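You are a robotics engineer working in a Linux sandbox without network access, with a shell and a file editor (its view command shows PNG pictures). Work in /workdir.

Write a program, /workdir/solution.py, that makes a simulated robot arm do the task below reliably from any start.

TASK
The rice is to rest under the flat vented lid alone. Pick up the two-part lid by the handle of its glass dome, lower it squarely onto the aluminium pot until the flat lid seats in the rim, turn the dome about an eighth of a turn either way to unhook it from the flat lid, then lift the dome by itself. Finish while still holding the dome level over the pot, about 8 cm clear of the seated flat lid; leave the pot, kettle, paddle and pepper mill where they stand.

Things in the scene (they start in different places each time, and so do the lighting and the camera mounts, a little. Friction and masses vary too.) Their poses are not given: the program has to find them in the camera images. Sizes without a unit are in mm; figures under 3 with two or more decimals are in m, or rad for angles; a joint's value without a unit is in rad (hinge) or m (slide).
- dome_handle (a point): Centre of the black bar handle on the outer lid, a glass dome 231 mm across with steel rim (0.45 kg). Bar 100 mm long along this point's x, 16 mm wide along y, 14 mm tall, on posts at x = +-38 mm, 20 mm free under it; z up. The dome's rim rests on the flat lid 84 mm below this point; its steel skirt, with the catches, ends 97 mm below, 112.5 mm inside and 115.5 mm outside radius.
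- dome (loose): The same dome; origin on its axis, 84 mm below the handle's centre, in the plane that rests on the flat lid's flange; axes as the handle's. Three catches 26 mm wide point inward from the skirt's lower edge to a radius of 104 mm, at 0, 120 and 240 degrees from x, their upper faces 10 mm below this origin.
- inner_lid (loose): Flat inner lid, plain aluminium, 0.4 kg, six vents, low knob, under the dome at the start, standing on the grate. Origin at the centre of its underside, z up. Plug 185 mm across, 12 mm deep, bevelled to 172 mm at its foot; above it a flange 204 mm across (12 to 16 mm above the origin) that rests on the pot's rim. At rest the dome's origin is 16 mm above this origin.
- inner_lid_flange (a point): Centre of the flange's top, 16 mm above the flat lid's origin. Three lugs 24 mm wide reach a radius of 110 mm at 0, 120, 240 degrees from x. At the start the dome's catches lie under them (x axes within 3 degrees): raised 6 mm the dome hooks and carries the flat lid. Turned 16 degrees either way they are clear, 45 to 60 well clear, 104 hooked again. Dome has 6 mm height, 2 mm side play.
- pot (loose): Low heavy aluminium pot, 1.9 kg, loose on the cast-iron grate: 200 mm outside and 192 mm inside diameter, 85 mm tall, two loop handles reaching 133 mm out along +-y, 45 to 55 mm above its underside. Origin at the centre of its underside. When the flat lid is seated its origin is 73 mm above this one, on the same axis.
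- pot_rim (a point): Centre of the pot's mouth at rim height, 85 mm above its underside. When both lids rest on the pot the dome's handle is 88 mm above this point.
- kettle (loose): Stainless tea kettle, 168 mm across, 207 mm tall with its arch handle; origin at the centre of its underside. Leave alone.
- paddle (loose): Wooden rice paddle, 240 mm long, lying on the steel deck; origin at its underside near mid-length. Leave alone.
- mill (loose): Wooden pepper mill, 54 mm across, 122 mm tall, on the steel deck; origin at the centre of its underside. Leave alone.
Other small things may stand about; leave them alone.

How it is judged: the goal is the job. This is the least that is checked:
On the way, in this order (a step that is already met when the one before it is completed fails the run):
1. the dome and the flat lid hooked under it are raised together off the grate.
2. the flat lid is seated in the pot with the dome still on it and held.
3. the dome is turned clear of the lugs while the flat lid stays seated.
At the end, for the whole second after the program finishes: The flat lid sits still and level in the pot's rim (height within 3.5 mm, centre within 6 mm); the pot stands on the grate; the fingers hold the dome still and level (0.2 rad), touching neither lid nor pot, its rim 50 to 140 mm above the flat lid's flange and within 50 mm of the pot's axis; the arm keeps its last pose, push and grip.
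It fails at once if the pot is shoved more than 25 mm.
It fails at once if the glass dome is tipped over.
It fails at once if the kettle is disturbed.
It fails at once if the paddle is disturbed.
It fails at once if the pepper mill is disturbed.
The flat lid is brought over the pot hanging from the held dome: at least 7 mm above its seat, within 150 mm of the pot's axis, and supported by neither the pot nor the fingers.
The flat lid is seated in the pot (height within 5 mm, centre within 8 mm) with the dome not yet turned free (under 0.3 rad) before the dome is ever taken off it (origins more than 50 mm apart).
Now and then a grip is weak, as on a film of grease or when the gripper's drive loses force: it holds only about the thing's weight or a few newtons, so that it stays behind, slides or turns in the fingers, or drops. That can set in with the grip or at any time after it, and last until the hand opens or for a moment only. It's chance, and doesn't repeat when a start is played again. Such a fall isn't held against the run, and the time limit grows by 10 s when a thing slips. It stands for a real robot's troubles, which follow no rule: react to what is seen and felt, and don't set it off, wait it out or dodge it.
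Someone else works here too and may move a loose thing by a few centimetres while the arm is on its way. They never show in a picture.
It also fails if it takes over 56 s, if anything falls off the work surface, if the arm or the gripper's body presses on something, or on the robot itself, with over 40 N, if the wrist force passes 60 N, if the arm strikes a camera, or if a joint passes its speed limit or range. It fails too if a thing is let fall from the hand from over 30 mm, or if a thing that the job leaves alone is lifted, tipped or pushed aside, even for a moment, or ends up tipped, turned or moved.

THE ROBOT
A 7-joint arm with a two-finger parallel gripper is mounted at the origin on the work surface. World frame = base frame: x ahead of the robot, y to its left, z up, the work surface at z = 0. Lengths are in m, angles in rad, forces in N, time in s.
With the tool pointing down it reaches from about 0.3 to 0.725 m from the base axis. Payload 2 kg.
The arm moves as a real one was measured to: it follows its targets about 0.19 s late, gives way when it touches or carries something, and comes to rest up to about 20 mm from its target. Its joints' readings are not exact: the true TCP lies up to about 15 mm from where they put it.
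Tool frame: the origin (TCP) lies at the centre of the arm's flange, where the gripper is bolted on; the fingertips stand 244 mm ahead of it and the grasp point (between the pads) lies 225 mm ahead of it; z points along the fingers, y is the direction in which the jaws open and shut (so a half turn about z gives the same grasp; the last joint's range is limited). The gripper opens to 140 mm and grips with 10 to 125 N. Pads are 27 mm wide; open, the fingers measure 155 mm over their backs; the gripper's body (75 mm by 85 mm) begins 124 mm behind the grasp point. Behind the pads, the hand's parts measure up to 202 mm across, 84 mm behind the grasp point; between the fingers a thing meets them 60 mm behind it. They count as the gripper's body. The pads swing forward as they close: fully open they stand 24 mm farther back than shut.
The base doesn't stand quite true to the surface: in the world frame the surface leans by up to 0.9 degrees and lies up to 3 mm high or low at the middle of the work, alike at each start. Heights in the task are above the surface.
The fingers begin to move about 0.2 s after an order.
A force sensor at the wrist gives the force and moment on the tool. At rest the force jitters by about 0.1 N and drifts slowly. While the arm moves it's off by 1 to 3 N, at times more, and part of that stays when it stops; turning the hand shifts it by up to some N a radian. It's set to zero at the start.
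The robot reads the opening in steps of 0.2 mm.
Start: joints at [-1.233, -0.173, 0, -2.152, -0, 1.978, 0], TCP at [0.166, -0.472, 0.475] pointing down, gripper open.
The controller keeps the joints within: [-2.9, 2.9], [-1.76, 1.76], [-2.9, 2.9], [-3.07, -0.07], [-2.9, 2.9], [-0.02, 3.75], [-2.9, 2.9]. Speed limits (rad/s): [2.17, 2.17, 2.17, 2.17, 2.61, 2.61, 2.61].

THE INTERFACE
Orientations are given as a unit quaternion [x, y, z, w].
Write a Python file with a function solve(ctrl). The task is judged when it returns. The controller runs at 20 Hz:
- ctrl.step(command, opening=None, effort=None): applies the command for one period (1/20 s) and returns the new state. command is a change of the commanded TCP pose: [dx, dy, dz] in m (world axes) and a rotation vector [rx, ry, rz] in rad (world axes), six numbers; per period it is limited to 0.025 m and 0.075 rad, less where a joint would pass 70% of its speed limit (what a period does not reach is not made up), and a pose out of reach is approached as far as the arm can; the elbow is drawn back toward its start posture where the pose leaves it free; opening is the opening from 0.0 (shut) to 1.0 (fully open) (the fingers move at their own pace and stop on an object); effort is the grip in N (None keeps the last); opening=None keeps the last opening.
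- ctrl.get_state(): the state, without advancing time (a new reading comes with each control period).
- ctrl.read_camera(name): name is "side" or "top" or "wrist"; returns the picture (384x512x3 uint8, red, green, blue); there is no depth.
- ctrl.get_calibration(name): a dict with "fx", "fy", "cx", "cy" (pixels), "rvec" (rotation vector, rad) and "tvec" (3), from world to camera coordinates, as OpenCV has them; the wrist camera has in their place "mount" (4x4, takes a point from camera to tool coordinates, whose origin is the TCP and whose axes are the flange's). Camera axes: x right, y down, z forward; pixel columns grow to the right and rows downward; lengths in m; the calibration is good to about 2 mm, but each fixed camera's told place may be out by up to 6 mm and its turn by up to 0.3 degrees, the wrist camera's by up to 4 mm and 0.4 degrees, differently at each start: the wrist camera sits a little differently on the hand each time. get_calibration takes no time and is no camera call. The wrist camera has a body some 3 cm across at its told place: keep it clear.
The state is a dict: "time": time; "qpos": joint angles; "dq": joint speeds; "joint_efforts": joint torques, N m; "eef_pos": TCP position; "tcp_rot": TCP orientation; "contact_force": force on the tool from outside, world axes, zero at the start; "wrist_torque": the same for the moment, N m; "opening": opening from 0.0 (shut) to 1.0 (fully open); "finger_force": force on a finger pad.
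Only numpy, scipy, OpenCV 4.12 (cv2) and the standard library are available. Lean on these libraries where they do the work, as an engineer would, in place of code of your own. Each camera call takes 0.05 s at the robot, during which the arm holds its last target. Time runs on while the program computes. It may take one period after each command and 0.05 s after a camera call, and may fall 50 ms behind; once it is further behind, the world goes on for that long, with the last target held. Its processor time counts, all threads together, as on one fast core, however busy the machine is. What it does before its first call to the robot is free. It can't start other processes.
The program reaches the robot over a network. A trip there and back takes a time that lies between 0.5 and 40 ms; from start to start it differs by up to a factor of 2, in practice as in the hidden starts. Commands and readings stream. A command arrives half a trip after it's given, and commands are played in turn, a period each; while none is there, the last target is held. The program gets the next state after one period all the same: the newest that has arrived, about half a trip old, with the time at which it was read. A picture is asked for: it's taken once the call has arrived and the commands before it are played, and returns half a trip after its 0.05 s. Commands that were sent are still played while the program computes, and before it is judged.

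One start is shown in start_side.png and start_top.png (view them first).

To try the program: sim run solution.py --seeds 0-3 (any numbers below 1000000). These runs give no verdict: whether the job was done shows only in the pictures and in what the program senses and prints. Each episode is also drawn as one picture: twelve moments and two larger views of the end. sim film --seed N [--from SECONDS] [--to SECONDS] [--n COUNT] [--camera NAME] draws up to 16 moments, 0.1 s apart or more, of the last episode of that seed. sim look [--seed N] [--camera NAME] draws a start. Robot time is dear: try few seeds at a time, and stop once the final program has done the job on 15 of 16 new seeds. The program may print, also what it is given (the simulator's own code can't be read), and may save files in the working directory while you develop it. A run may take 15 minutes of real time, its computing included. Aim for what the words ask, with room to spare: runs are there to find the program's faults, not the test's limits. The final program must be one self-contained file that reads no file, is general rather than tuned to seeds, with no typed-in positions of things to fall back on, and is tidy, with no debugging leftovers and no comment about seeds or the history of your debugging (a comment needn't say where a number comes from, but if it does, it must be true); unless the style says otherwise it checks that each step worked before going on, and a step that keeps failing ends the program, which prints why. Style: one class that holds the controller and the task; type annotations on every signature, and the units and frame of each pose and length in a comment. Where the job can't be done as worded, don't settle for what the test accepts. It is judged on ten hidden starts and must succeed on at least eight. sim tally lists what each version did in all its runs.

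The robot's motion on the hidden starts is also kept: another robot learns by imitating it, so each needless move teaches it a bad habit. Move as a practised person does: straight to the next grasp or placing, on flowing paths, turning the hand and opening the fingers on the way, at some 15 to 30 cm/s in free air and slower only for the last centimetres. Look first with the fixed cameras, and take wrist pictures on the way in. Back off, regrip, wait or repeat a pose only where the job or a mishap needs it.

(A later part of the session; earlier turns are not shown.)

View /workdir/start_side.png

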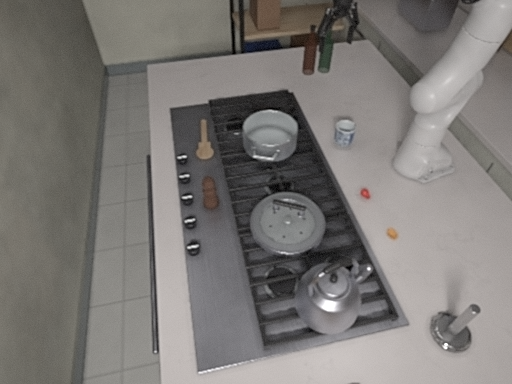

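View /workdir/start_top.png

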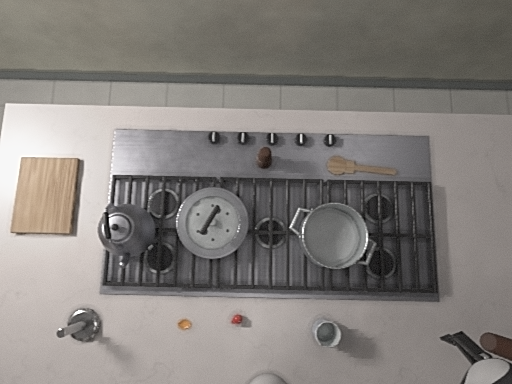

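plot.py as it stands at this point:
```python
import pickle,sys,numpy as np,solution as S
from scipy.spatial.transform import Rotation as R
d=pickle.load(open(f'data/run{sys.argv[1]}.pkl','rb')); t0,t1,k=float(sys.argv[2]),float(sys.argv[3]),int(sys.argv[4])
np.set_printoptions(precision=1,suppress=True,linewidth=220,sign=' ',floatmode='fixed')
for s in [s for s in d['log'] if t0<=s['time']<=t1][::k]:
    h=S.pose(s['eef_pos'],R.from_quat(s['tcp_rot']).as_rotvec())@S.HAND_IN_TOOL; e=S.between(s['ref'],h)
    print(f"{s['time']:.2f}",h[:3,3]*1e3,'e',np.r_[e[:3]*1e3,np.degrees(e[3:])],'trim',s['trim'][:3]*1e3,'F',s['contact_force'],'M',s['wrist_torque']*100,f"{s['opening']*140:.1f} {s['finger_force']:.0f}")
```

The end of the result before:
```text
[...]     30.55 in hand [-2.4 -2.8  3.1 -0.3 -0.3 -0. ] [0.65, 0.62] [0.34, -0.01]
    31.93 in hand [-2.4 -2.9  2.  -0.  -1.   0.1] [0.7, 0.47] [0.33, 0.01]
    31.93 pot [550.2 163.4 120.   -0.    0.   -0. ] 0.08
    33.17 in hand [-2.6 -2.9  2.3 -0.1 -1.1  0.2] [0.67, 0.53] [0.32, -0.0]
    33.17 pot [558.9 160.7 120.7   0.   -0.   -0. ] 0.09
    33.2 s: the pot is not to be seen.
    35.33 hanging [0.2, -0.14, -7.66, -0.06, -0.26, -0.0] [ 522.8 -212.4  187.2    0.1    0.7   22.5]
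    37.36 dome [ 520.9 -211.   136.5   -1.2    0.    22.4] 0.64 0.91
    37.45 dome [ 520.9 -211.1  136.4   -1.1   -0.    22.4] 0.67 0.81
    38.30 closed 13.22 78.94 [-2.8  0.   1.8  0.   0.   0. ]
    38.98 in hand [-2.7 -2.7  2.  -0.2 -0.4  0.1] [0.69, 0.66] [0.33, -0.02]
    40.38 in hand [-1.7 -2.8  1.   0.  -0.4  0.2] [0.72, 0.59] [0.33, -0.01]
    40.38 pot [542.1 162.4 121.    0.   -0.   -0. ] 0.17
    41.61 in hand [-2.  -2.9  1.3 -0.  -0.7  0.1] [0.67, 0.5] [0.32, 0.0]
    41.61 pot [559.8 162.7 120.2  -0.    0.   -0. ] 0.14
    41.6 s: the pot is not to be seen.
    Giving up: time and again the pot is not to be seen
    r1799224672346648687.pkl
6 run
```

```bash
cd /workdir; python3 - <<'E'
import pickle,cv2,numpy as np
ims=[]
for s,i in ((6,5),(6,6),(10,5),(10,6)):
    ims.append(cv2.resize(pickle.load(open(f'data/run{s}.pkl','rb'))['pics'][i]['im'][...,::-1],None,fx=2,fy=2,interpolation=cv2.INTER_CUBIC))
cv2.imwrite('m.png',np.vstack([np.hstack(ims[:2]),np.hstack(ims[2:])]))
E
python3 plot.py 7 3.4 5.6 2;echo; python3 plot.py 7 7.4 12.2 2; echo;  python3 plot.py 8 2.4 4.1 2;echo; python3 plot.py 8 6.3 9 2
```

View /workdir/m.png

```text
3.50 [ 512.3  180.5  223.0] e [-21.7 -11.3  21.5   0.1  -0.3  -0.9] trim [ 4.1  4.6  0.5] F [-0.9  1.5  0.4] M [  4.8 -11.5   2.8] 58.8 0
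3.60 [ 519.1  190.2  209.2] e [-16.6  -4.2  16.7   0.5   0.6   0.3] trim [ 6.5  4.8  0.2] F [-1.5  1.6 -0.8] M [ 2.1 -2.8  2.3] 58.8 0
3.70 [ 525.3  194.5  198.8] e [-9.9 -0.9 14.1  0.8  1.1  1.2] trim [ 8.0  4.4  0.3] F [-0.9  0.0 -0.7] M [-7.8 -6.3  2.2] 58.8 0
3.80 [ 530.5  196.8  190.4] e [-4.6  1.4 14.7  0.8  1.1  1.3] trim [ 9.1  3.9  0.4] F [-0.7  0.2 -0.4] M [-10.0 -10.5   1.5] 58.8 0
3.90 [ 533.7  198.4  183.0] e [-1.6  3.1 16.8  0.7  1.0  1.2] trim [ 9.6  3.4  0.4] F [-1.7  0.3  0.5] M [-7.5 -3.6  2.1] 58.8 0
4.00 [ 536.4  199.6  176.5] e [  1.0   4.3  19.7   0.7   0.9   1.1] trim [ 9.5  2.7  0.4] F [-1.0  0.4  0.2] M [-7.0 -3.1  2.2] 58.8 0
4.10 [ 539.0  200.2  169.4] e [  3.5   5.1  21.7   0.7   0.8   1.0] trim [ 8.7  1.8  0.2] F [-1.4  0.3  0.4] M [-6.3 -5.5  2.0] 58.8 0
4.28 [ 541.0  199.6  153.5] e [  5.9   3.8  12.0   0.7   1.0   0.8] trim [ 7.5  0.8 -0.3] F [-1.0  0.0 -0.6] M [-10.7  -5.0   1.4] 58.8 0
4.38 [ 540.8  199.3  147.1] e [ 6.6  2.4  8.0  0.6  1.3  0.7] trim [ 6.4 -0.0 -0.4] F [-0.8  0.3 -0.3] M [-9.4 -5.7  1.6] 58.8 0
4.48 [ 540.6  199.3  142.2] e [ 6.5  2.3  3.3  0.7  1.2  0.6] trim [ 5.3 -0.8 -0.5] F [-0.6  0.2 -0.6] M [-11.1  -6.0   1.0] 58.8 0
4.58 [ 539.6  199.8  138.2] e [ 5.5  2.7 -0.6  0.6  1.0  0.6] trim [ 4.1 -1.5 -0.4] F [-1.6  0.6 -0.3] M [-9.0 -1.0  2.4] 58.8 0
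4.68 [ 538.7  200.3  135.7] e [ 4.6  3.2 -3.2  0.6  1.0  0.6] trim [ 3.0 -2.2  0.2] F [-1.0  0.7 -0.2] M [-7.3 -0.7  2.0] 58.8 0
4.78 [ 538.3  200.4  134.2] e [ 4.2  3.3 -4.7  0.5  0.9  0.6] trim [ 2.1 -2.9  1.1] F [-1.4  0.3  0.1] M [-8.2 -1.0  2.2] 58.8 0
4.88 [ 538.2  200.1  133.3] e [ 4.1  3.1 -5.5  0.4  0.8  0.6] trim [ 1.2 -3.6  2.3] F [-1.2  0.4  0.5] M [-6.2 -2.5  1.7] 58.8 0
4.98 [ 538.0  199.3  133.4] e [ 3.9  2.3 -5.5  0.3  0.7  0.5] trim [ 0.3 -4.2  3.5] F [-1.1  0.4  0.5] M [-6.6 -1.3  2.0] 58.8 0
5.08 [ 537.5  198.3  134.2] e [ 3.5  1.2 -4.6  0.1  0.6  0.4] trim [-0.5 -4.5  4.6] F [-1.2  0.5  0.4] M [-6.5 -1.7  2.4] 58.8 0
5.18 [ 537.0  197.2  135.6] e [ 2.9  0.2 -3.2  0.0  0.4  0.4] trim [-1.2 -4.6  5.4] F [-1.1  0.2 -0.2] M [-6.5  0.3  2.4] 58.8 0
5.28 [ 536.4  196.4  137.2] e [ 2.3 -0.7 -1.7 -0.1  0.3  0.4] trim [-1.7 -4.5  5.8] F [-1.7  0.2  0.0] M [-6.3  1.2  1.6] 58.8 0
5.38 [ 535.8  195.7  138.5] e [ 1.7 -1.3 -0.3 -0.3  0.1  0.3] trim [-2.1 -4.2  6.0] F [-1.3  0.2 -0.3] M [-5.6  0.5  1.9] 44.7 0
5.48 [ 535.1  195.6  139.5] e [ 1.0 -1.4  0.6 -0.3  0.1  0.3] trim [-2.3 -4.0  6.0] F [-1.8  0.8 -1.0] M [  7.6  12.2   5.3] 19.8 0
5.58 [ 534.3  195.9  140.0] e [ 0.2 -1.2  1.0 -0.4 -0.0  0.3] trim [-2.3 -4.0  6.0] F [-1.5  0.7  3.0] M [-1.5 20.5  2.0] 12.5 81

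7.42 [ 519.7    5.0  259.4] e [15.3 55.1  4.1 -0.7 -0.7 -1.8] trim [-5.6 -2.6  6.0] F [-1.7  0.1 -8.0] M [-9.1  2.4  1.4] 12.5 80
7.60 [511.0 -40.8 259.7] e [ 9.6 36.6  4.4 -0.3 -0.6 -2.0] trim [-5.9 -2.9  5.9] F [-1.2 -1.8 -7.2] M [-73.5   6.5   1.6] 12.5 80
7.70 [507.6 -57.5 259.7] e [ 8.1 46.9  4.2 -0.1 -0.7 -2.0] trim [-6.0 -2.8  5.8] F [-1.4  1.0 -7.3] M [-5.7  3.4  2.2] 12.5 80
7.80 [504.8 -74.0 259.5] e [ 6.2 53.8  3.7  0.1 -0.8 -1.8] trim [-6.0 -2.9  5.7] F [-0.4  2.4 -7.0] M [ 21.6 -13.4   2.5] 12.5 80
7.90 [501.2 -95.5 259.2] e [ 2.7 49.0  3.2  0.2 -0.8 -1.7] trim [-6.1 -3.1  5.6] F [-0.9  1.4 -8.0] M [  3.0 -10.9   2.5] 12.5 80
8.00 [ 496.0 -119.3  258.9] e [-2.1 34.1  4.9  0.3 -0.9 -1.8] trim [-6.0 -3.7  5.4] F [-1.6 -0.8 -7.0] M [-34.2  -0.6   1.7] 12.5 80
8.10 [ 490.8 -139.5  258.7] e [-7.1 16.7  9.7  0.4 -0.9 -1.8] trim [-5.1 -4.5  5.2] F [-2.2 -1.2 -7.5] M [-58.9   9.7   2.2] 12.5 80
8.20 [ 487.0 -151.7  257.9] e [-10.8   4.7  15.3   0.4  -0.8  -1.9] trim [-3.1 -4.9  5.0] F [-2.0 -1.8 -7.7] M [-61.5  11.3   1.7] 12.5 80
8.30 [ 485.8 -156.2  255.6] e [-12.0   0.2  17.9   0.4  -0.6  -1.8] trim [-0.6 -5.0  4.7] F [-2.1 -1.1 -7.2] M [-36.4  14.3   2.8] 12.5 80
8.40 [ 487.6 -156.8  251.3] e [-10.3  -0.4  15.7   0.3  -0.5  -1.6] trim [ 1.7 -4.9  3.9] F [-1.8  0.2 -7.3] M [-19.1   0.9   2.7] 12.5 80
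8.50 [ 490.4 -156.4  245.8] e [-7.4 -0.0 10.5  0.2 -0.3 -1.4] trim [ 3.5 -4.9  2.4] F [-1.4  0.1 -7.6] M [-17.2  -7.2   2.9] 12.5 80
8.60 [ 493.0 -155.6  240.6] e [-4.9  0.8  5.3  0.1 -0.2 -1.1] trim [ 4.7 -5.0  1.1] F [-1.1  0.2 -7.6] M [-13.0 -11.8   1.0] 12.5 80
8.70 [ 494.7 -154.9  236.9] e [-3.2  1.5  1.5 -0.0 -0.0 -0.9] trim [ 5.5 -5.3  0.5] F [-1.1  0.3 -8.1] M [ -9.3 -11.4   1.0] 12.5 80
8.80 [ 495.7 -154.8  234.6] e [-2.1  1.7  0.6 -0.1  0.0 -0.8] trim [ 6.0 -5.7  0.6] F [-1.2  0.5 -8.1] M [ -8.4 -11.0   0.8] 12.5 80
8.90 [ 496.3 -155.2  233.5] e [-1.5  1.3  2.4 -0.1  0.0 -0.6] trim [ 6.4 -6.0  0.8] F [-1.3  0.4 -7.9] M [-8.6 -8.6  2.4] 12.5 80
9.00 [ 496.8 -156.0  232.8] e [-1.0  0.5  4.5 -0.2  0.0 -0.5] trim [ 6.6 -6.2  1.0] F [-1.3  0.8 -7.6] M [-8.3 -7.4  3.0] 12.5 80
9.10 [ 497.5 -156.9  231.7] e [-0.4 -0.5  6.2 -0.3 -0.0 -0.4] trim [ 6.8 -6.1  1.0] F [-1.2  0.5 -8.1] M [-10.0  -7.7   1.2] 12.5 80
9.20 [ 498.2 -157.9  229.9] e [ 0.4 -1.4  7.4 -0.3 -0.0 -0.3] trim [ 6.7 -5.8  0.8] F [-1.3  0.5 -7.6] M [-9.6 -8.2  0.8] 12.5 80
9.30 [ 499.1 -158.6  227.8] e [ 1.2 -2.1  8.1 -0.4  0.0 -0.3] trim [ 6.5 -5.4  0.6] F [-1.6  0.2 -7.5] M [-9.8 -7.9  3.3] 12.5 80
9.40 [ 499.9 -159.1  225.3] e [ 2.1 -2.7  8.5 -0.4  0.1 -0.2] trim [ 6.1 -4.9  0.3] F [-1.6  0.3 -7.7] M [-9.8 -8.4  1.1] 12.5 80
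9.50 [ 500.9 -159.4  222.9] e [ 3.0 -3.0  8.9 -0.5  0.2 -0.2] trim [ 5.5 -4.2 -0.1] F [-1.8  0.2 -7.2] M [-7.1 -9.2  2.6] 12.5 80
9.60 [ 501.7 -159.7  220.4] e [ 3.9 -3.2  9.3 -0.5  0.2 -0.1] trim [ 5.1 -3.9 -0.3] F [-1.6  0.6 -3.9] M [-11.8   6.0   5.6] 12.5 80
9.70 [ 502.1 -159.7  220.2] e [ 4.3 -3.3 11.9 -0.6  0.1 -0.1] trim [ 5.1 -3.9 -0.3] F [-1.9  0.7 -2.1] M [ 18.6  33.3   5.0] 12.5 80
9.80 [ 502.3 -159.6  219.9] e [ 4.4 -3.2 14.4 -0.6  0.1  0.0] trim [ 5.1 -3.9 -0.3] F [-1.7  0.1 -0.4] M [  6.2  34.1   6.5] 12.5 81
9.90 [ 502.6 -160.0  218.9] e [ 4.7 -3.6 13.5 -0.6 -0.0  0.0] trim [ 5.1 -3.9 -0.3] F [-0.9 -0.2  2.8] M [ 19.5  41.9   4.7] 12.5 81
10.00 [ 502.7 -160.4  218.3] e [ 4.8 -4.0 12.9 -0.7 -0.1  0.0] trim [ 5.1 -3.9 -0.3] F [-0.6  0.1  4.9] M [ 34.2  41.9   1.4] 12.5 82
10.18 [ 502.7 -160.6  217.8] e [ 4.4 -3.8 11.2 -0.5 -0.3  0.0] trim [ 4.1 -3.0  3.9] F [-0.4 -0.2  6.2] M [ 32.2  41.3   2.1] 12.5 82
10.28 [ 502.7 -160.7  217.8] e [ 1.7 -1.6  4.4 -0.2 -0.1  0.8] trim [ 3.1 -2.0  8.5] F [-0.3 -0.2  6.3] M [ 34.6  44.8   2.1] 12.5 82
10.38 [ 503.0 -160.5  218.1] e [ 0.3  0.1  0.2  0.0 -0.1  2.9] trim [ 1.7 -1.1 12.6] F [-2.1  0.3  3.9] M [ 49.6  96.8   5.9] 12.5 82
10.48 [ 503.2 -160.2  219.3] e [ 0.4  0.4  1.3  0.0 -0.1  6.4] trim [-1.0  0.4 15.2] F [-3.0  1.3  0.6] M [  58.1  109.1    8.6] 12.5 81
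10.58 [ 502.7 -160.0  220.9] e [-0.1  0.6  3.0  0.1 -0.1  9.6] trim [-3.3  1.7 15.9] F [-2.6  1.1 -5.6] M [ 24.8  48.0  12.6] 12.5 80
10.68 [ 502.6 -160.1  221.0] e [-0.4  0.5  3.0  0.1 -0.2 11.3] trim [-4.2  2.1 14.9] F [-2.4  0.3 -5.0] M [  5.1  36.9   9.2] 12.5 80
10.78 [ 502.6 -159.9  221.0] e [-0.4  0.8  3.1  0.1 -0.3 11.9] trim [-5.1  2.3 13.9] F [-1.9 -0.3 -5.0] M [  0.1  29.0   7.6] 12.5 80
10.88 [ 502.5 -159.2  221.0] e [-0.5  1.4  3.0  0.1 -0.3 12.2] trim [-5.9  2.4 13.1] F [-2.0  0.4 -5.4] M [  1.9  33.5   6.5] 12.5 80
10.98 [ 502.4 -158.7  220.9] e [-0.7  2.0  3.0  0.1 -0.4 12.3] trim [-6.6  2.6 11.8] F [-1.3  0.5 -6.3] M [-7.2 32.9  6.2] 12.5 80
11.08 [ 501.9 -158.2  220.6] e [-1.3  2.4  2.6  0.2 -0.4 12.3] trim [-7.2  2.6 10.0] F [-1.4  0.5 -7.0] M [-5.0  5.1  4.5] 12.5 80
11.18 [ 501.9 -158.0  220.5] e [-1.3  2.6  2.6  0.1 -0.5 12.3] trim [-7.3  2.7  8.4] F [-1.7  0.4 -6.2] M [-0.8  2.7  4.7] 12.5 80
11.28 [ 501.6 -158.0  220.3] e [-1.6  2.7  2.4  0.1 -0.5 12.3] trim [-7.3  2.9  7.0] F [-0.9  0.2 -6.2] M [  5.6 -15.0   4.1] 12.5 80
11.38 [ 501.2 -157.7  219.8] e [-2.1  2.9  1.9  0.1 -0.6 11.9] trim [-7.0  3.2  5.6] F [-0.8  0.0 -6.4] M [  1.4 -10.0   3.8] 12.5 80
11.48 [ 500.6 -157.5  219.1] e [-2.7  3.2  1.2  0.1 -0.6 10.3] trim [-6.8  3.6  4.3] F [-0.5  0.5 -5.8] M [ 18.9 -14.9   2.9] 12.5 80
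11.58 [ 500.2 -157.1  218.6] e [-3.2  3.6  0.6  0.0 -0.6  7.8] trim [-6.5  4.2  3.1] F [-0.8  0.1 -5.6] M [ 18.5 -14.4   3.1] 12.5 80
11.68 [ 499.8 -156.6  218.0] e [-3.6  4.1  0.1 -0.0 -0.6  5.3] trim [-6.1  4.7  2.1] F [-0.3  0.1 -5.3] M [  1.7 -33.2   2.5] 12.5 80
11.87 [ 499.7 -156.1  217.8] e [-3.2  3.9 -0.1 -0.3 -0.4  2.3] trim [-5.6  4.8  1.2] F [-0.8  0.2 -5.0] M [  0.3 -20.0   1.8] 12.5 80
11.97 [ 499.7 -155.9  217.7] e [-0.5  1.0 -0.2 -0.1 -0.1 -1.1] trim [-5.2  5.0  0.4] F [-0.4  0.2 -4.8] M [  1.8 -19.7   1.4] 12.5 80
12.07 [ 499.4 -155.1  217.2] e [-0.3  1.1 -0.7 -0.0  0.0 -3.6] trim [-4.9  5.1 -0.1] F [-0.6 -0.6 -3.6] M [-10.4  -4.4  -1.1] 12.5 80
12.17 [ 498.7 -152.7  215.7] e [-0.9  3.6 -2.1  0.0  0.2 -6.0] trim [-4.7  5.1 -0.4] F [-0.3  0.3 -3.9] M [ 1.2 -9.6 -0.9] 12.5 80

2.48 [ 529.1 -193.7  221.4] e [-22.3   2.4  19.8   0.6  -0.2  -2.1] trim [ 4.4  0.2  0.4] F [ 3.4  0.7  0.1] M [  3.9 -16.1  -0.7] 58.8 0
2.58 [ 539.0 -188.0  208.1] e [-14.8   7.2  15.4   1.0   0.1  -0.9] trim [ 6.4 -1.3  0.2] F [ 2.6  0.7 -1.2] M [ 4.1 -8.6 -2.3] 58.8 0
2.68 [ 545.1 -187.6  198.5] e [-8.2  7.6 13.6  1.2  0.3 -0.2] trim [ 7.4 -2.9  0.3] F [ 2.7  0.0 -0.3] M [-7.2 -4.8 -2.3] 58.8 0
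2.78 [ 549.8 -188.8  190.9] e [-3.4  6.6 14.9  1.2  0.3  0.2] trim [ 8.3 -4.2  0.3] F [ 2.6  0.0 -0.2] M [-7.0 -6.3 -2.5] 58.8 0
2.88 [ 552.6 -190.5  183.9] e [-0.7  5.0 17.4  1.1  0.2  0.4] trim [ 8.6 -5.1  0.4] F [ 2.0  0.0 -0.1] M [-7.3 -2.6 -3.0] 58.8 0
2.98 [ 554.9 -192.7  177.2] e [  1.6   3.0  20.2   1.0   0.2   0.4] trim [ 8.4 -5.7  0.3] F [ 2.1  0.1  0.2] M [-7.2 -1.9 -3.3] 58.8 0
3.08 [ 557.3 -194.8  169.8] e [  3.9   1.0  21.8   1.0   0.1   0.4] trim [ 7.5 -5.8  0.2] F [ 1.9 -0.8  0.6] M [-8.3 -1.2 -2.5] 58.8 0
3.27 [ 559.6 -197.2  153.1] e [ 6.3 -2.0 11.4  1.0  0.2  0.4] trim [ 6.2 -5.5 -0.3] F [ 2.3 -0.1 -0.9] M [-9.9 -1.6 -3.1] 58.8 0
3.38 [ 559.7 -197.3  146.8] e [ 6.4 -3.3  7.6  1.1  0.4  0.3] trim [ 4.8 -5.2 -0.3] F [ 2.0 -0.1 -0.4] M [-9.0 -2.6 -1.8] 58.8 0
3.48 [ 559.7 -197.0  142.3] e [ 6.4 -3.2  3.2  1.1  0.3  0.4] trim [ 3.5 -4.9 -0.4] F [ 1.9 -0.3 -0.2] M [-10.1  -2.9  -2.6] 58.8 0
3.58 [ 559.1 -195.9  138.7] e [ 5.8 -2.2 -0.3  1.0  0.3  0.5] trim [ 2.2 -4.4 -0.3] F [ 1.9 -0.2 -0.2] M [-7.4 -0.2 -2.0] 58.8 0
3.67 [ 558.6 -195.0  136.4] e [ 5.3 -1.2 -2.6  0.9  0.3  0.6] trim [ 1.0 -4.1  0.1] F [ 2.4  0.3 -0.2] M [-5.7 -0.5 -2.4] 58.8 0
3.77 [ 558.4 -194.5  135.0] e [ 5.1 -0.8 -4.1  0.8  0.3  0.6] trim [-0.2 -3.9  1.0] F [ 2.4  0.0  0.0] M [-6.3 -1.0 -2.8] 58.8 0
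3.88 [ 558.2 -194.5  134.0] e [ 4.9 -0.8 -5.0  0.7  0.3  0.7] trim [-1.3 -3.8  2.0] F [ 2.5 -0.2 -0.4] M [-6.1 -2.2 -3.0] 57.9 0
3.98 [ 557.8 -194.7  133.6] e [ 4.5 -1.0 -5.4  0.6  0.3  0.7] trim [-2.3 -3.6  3.2] F [ 2.4  0.5 -0.3] M [-6.4 -2.5 -2.9] 34.4 0
4.08 [ 557.4 -195.1  134.4] e [ 4.1 -1.3 -4.6  0.4  0.3  0.7] trim [-2.3 -3.6  3.2] F [ 1.6 -1.0 -2.0] M [-40.9   1.9  12.9] 13.2 79

6.32 [ 519.8   90.0  253.1] e [ 10.7 -30.7   3.1  -0.7  -0.3   1.3] trim [-5.6  2.1  3.7] F [ 2.9  2.4 -7.8] M [27.7 -5.8 -4.0] 12.5 85
6.42 [ 515.4  110.6  253.0] e [  9.0 -36.4   2.7  -0.7  -0.4   1.5] trim [-5.8  2.2  3.5] F [ 1.6  1.4 -7.3] M [36.7  3.5 -0.2] 12.5 85
6.52 [ 512.3  124.3  252.9] e [  6.0 -45.5   1.8  -0.7  -0.5   1.3] trim [-5.8  2.0  3.5] F [ 2.6 -1.5 -7.1] M [-28.4 -14.0  -3.1] 12.5 85
6.62 [ 508.0  140.6  252.7] e [  0.0 -46.1   0.8  -0.7  -0.7   1.1] trim [-5.9  2.2  3.4] F [ 3.1 -0.0 -7.2] M [-26.9 -20.9  -3.8] 12.5 85
6.72 [ 502.8  161.1  252.9] e [ -7.0 -36.1   1.1  -0.7  -0.9   1.0] trim [-5.8  2.7  3.3] F [ 2.3 -0.7 -7.7] M [-9.3  3.6 -4.2] 12.5 85
6.82 [ 499.7  182.1  253.9] e [-10.7 -19.9   5.5  -0.5  -1.2   1.0] trim [-4.9  3.3  3.1] F [ 1.2  1.2 -7.3] M [21.1  7.0 -2.8] 12.5 85
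6.92 [ 499.4  198.4  254.5] e [-11.0  -4.6  12.1  -0.1  -1.2   1.0] trim [-3.1  3.3  3.0] F [ 1.5  1.9 -6.4] M [30.1 -2.5 -2.9] 12.5 85
7.02 [ 500.0  207.6  252.7] e [-10.4   4.6  16.3   0.1  -1.0   1.0] trim [-1.0  2.4  2.8] F [ 2.0  1.8 -6.6] M [ 22.8 -12.2  -3.9] 12.5 85
7.12 [ 500.2  210.3  248.0] e [-10.2   7.3  15.2   0.2  -0.5   0.8] trim [ 1.1  0.9  2.4] F [ 1.9  1.7 -6.7] M [ 14.7 -13.2  -4.0] 12.5 85
7.22 [ 500.4  208.4  241.7] e [-9.9  5.4  9.8  0.2  0.2  0.7] trim [ 3.3 -0.4  1.7] F [ 1.3  0.5 -7.4] M [ -1.9 -15.2  -2.8] 12.5 85
7.32 [ 501.6  204.9  236.2] e [-8.8  1.9  4.2  0.0  0.7  0.4] trim [ 5.3 -1.0  0.8] F [ 2.3 -0.3 -8.4] M [-13.9 -18.5  -2.8] 12.5 85
7.42 [ 503.8  202.2  232.7] e [-6.6 -0.8  0.8 -0.1  0.9  0.2] trim [ 6.8 -1.0  0.5] F [ 1.7 -0.4 -7.8] M [-15.6 -24.7  -2.9] 12.5 85
7.52 [ 506.4  200.7  231.4] e [-4.0 -2.3 -0.5 -0.1  0.9  0.1] trim [ 7.9 -0.5  0.6] F [ 2.3 -0.2 -7.3] M [-14.7 -28.1  -3.4] 12.5 85
7.62 [ 508.6  200.5  231.3] e [-1.8 -2.5 -0.3 -0.0  0.8  0.1] trim [ 8.4  0.0  0.7] F [ 2.1 -0.1 -7.1] M [-12.4 -28.8  -2.9] 12.5 85
7.72 [ 510.1  201.1  231.7] e [-0.3 -1.9  2.5  0.0  0.7  0.1] trim [ 8.5  0.5  0.8] F [ 1.8  0.4 -7.1] M [ -9.9 -27.2  -1.3] 12.5 85
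7.82 [ 511.0  202.0  231.9] e [ 0.6 -1.0  5.6  0.0  0.5  0.2] trim [ 8.4  0.7  0.8] F [ 2.1  0.0 -6.7] M [ -8.8 -25.0  -3.0] 12.5 85
7.92 [ 511.7  203.0  231.2] e [ 1.3 -0.0  7.8  0.1  0.4  0.2] trim [ 8.2  0.8  0.6] F [ 1.9 -0.3 -7.1] M [ -9.6 -21.5  -3.6] 12.5 85
8.02 [ 512.5  204.0  229.7] e [ 2.1  1.0  9.1  0.1  0.4  0.2] trim [ 7.8  0.6  0.2] F [ 1.8  0.1 -6.7] M [ -7.0 -21.1  -1.4] 12.5 85
8.12 [ 513.5  204.9  227.5] e [ 3.1  1.9  9.8  0.1  0.4  0.2] trim [ 7.2  0.3 -0.2] F [ 1.4 -0.1 -7.0] M [ -7.8 -21.6  -1.4] 12.5 85
8.22 [ 514.3  205.3  225.2] e [  3.9   2.3  10.4   0.1   0.4   0.2] trim [ 6.4 -0.2 -0.7] F [ 1.3 -0.7 -6.5] M [-16.9  -4.2  -1.2] 12.5 85
8.32 [ 514.6  205.3  222.8] e [  4.2   2.2  10.8   0.1   0.4   0.2] trim [ 5.5 -0.7 -1.3] F [ 1.6 -0.1 -6.3] M [-17.2  -7.7  -3.7] 12.5 85
8.42 [ 514.6  204.9  219.7] e [  4.2   1.9  10.6   0.1   0.4   0.1] trim [ 4.6 -1.1 -1.9] F [ 2.1  0.0 -7.2] M [-14.6 -16.6  -1.8] 12.5 85
8.52 [ 514.3  204.3  216.8] e [ 3.9  1.3 10.6 -0.0  0.4  0.1] trim [ 4.6 -1.1 -1.9] F [ 1.3 -0.3 -6.0] M [-28.6 -10.9   2.0] 12.5 86
8.62 [ 514.4  204.2  214.3] e [  4.0   1.2  10.9   0.0   0.2   0.1] trim [ 4.6 -1.1 -1.9] F [ 1.8 -0.7 -3.3] M [-28.9   1.3  -1.4] 12.5 86
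8.72 [ 514.3  204.0  212.1] e [  3.9   1.0  11.6   0.0   0.2   0.1] trim [ 4.6 -1.1 -1.9] F [ 0.7 -0.8 -0.1] M [-45.9  25.4   2.0] 12.5 86
8.82 [ 514.3  203.8  211.8] e [ 4.0  0.8 11.2 -0.1  0.1  0.1] trim [ 4.0 -1.6 -0.4] F [-0.4 -0.6  2.5] M [-49.2  50.5   2.0] 12.5 86
```

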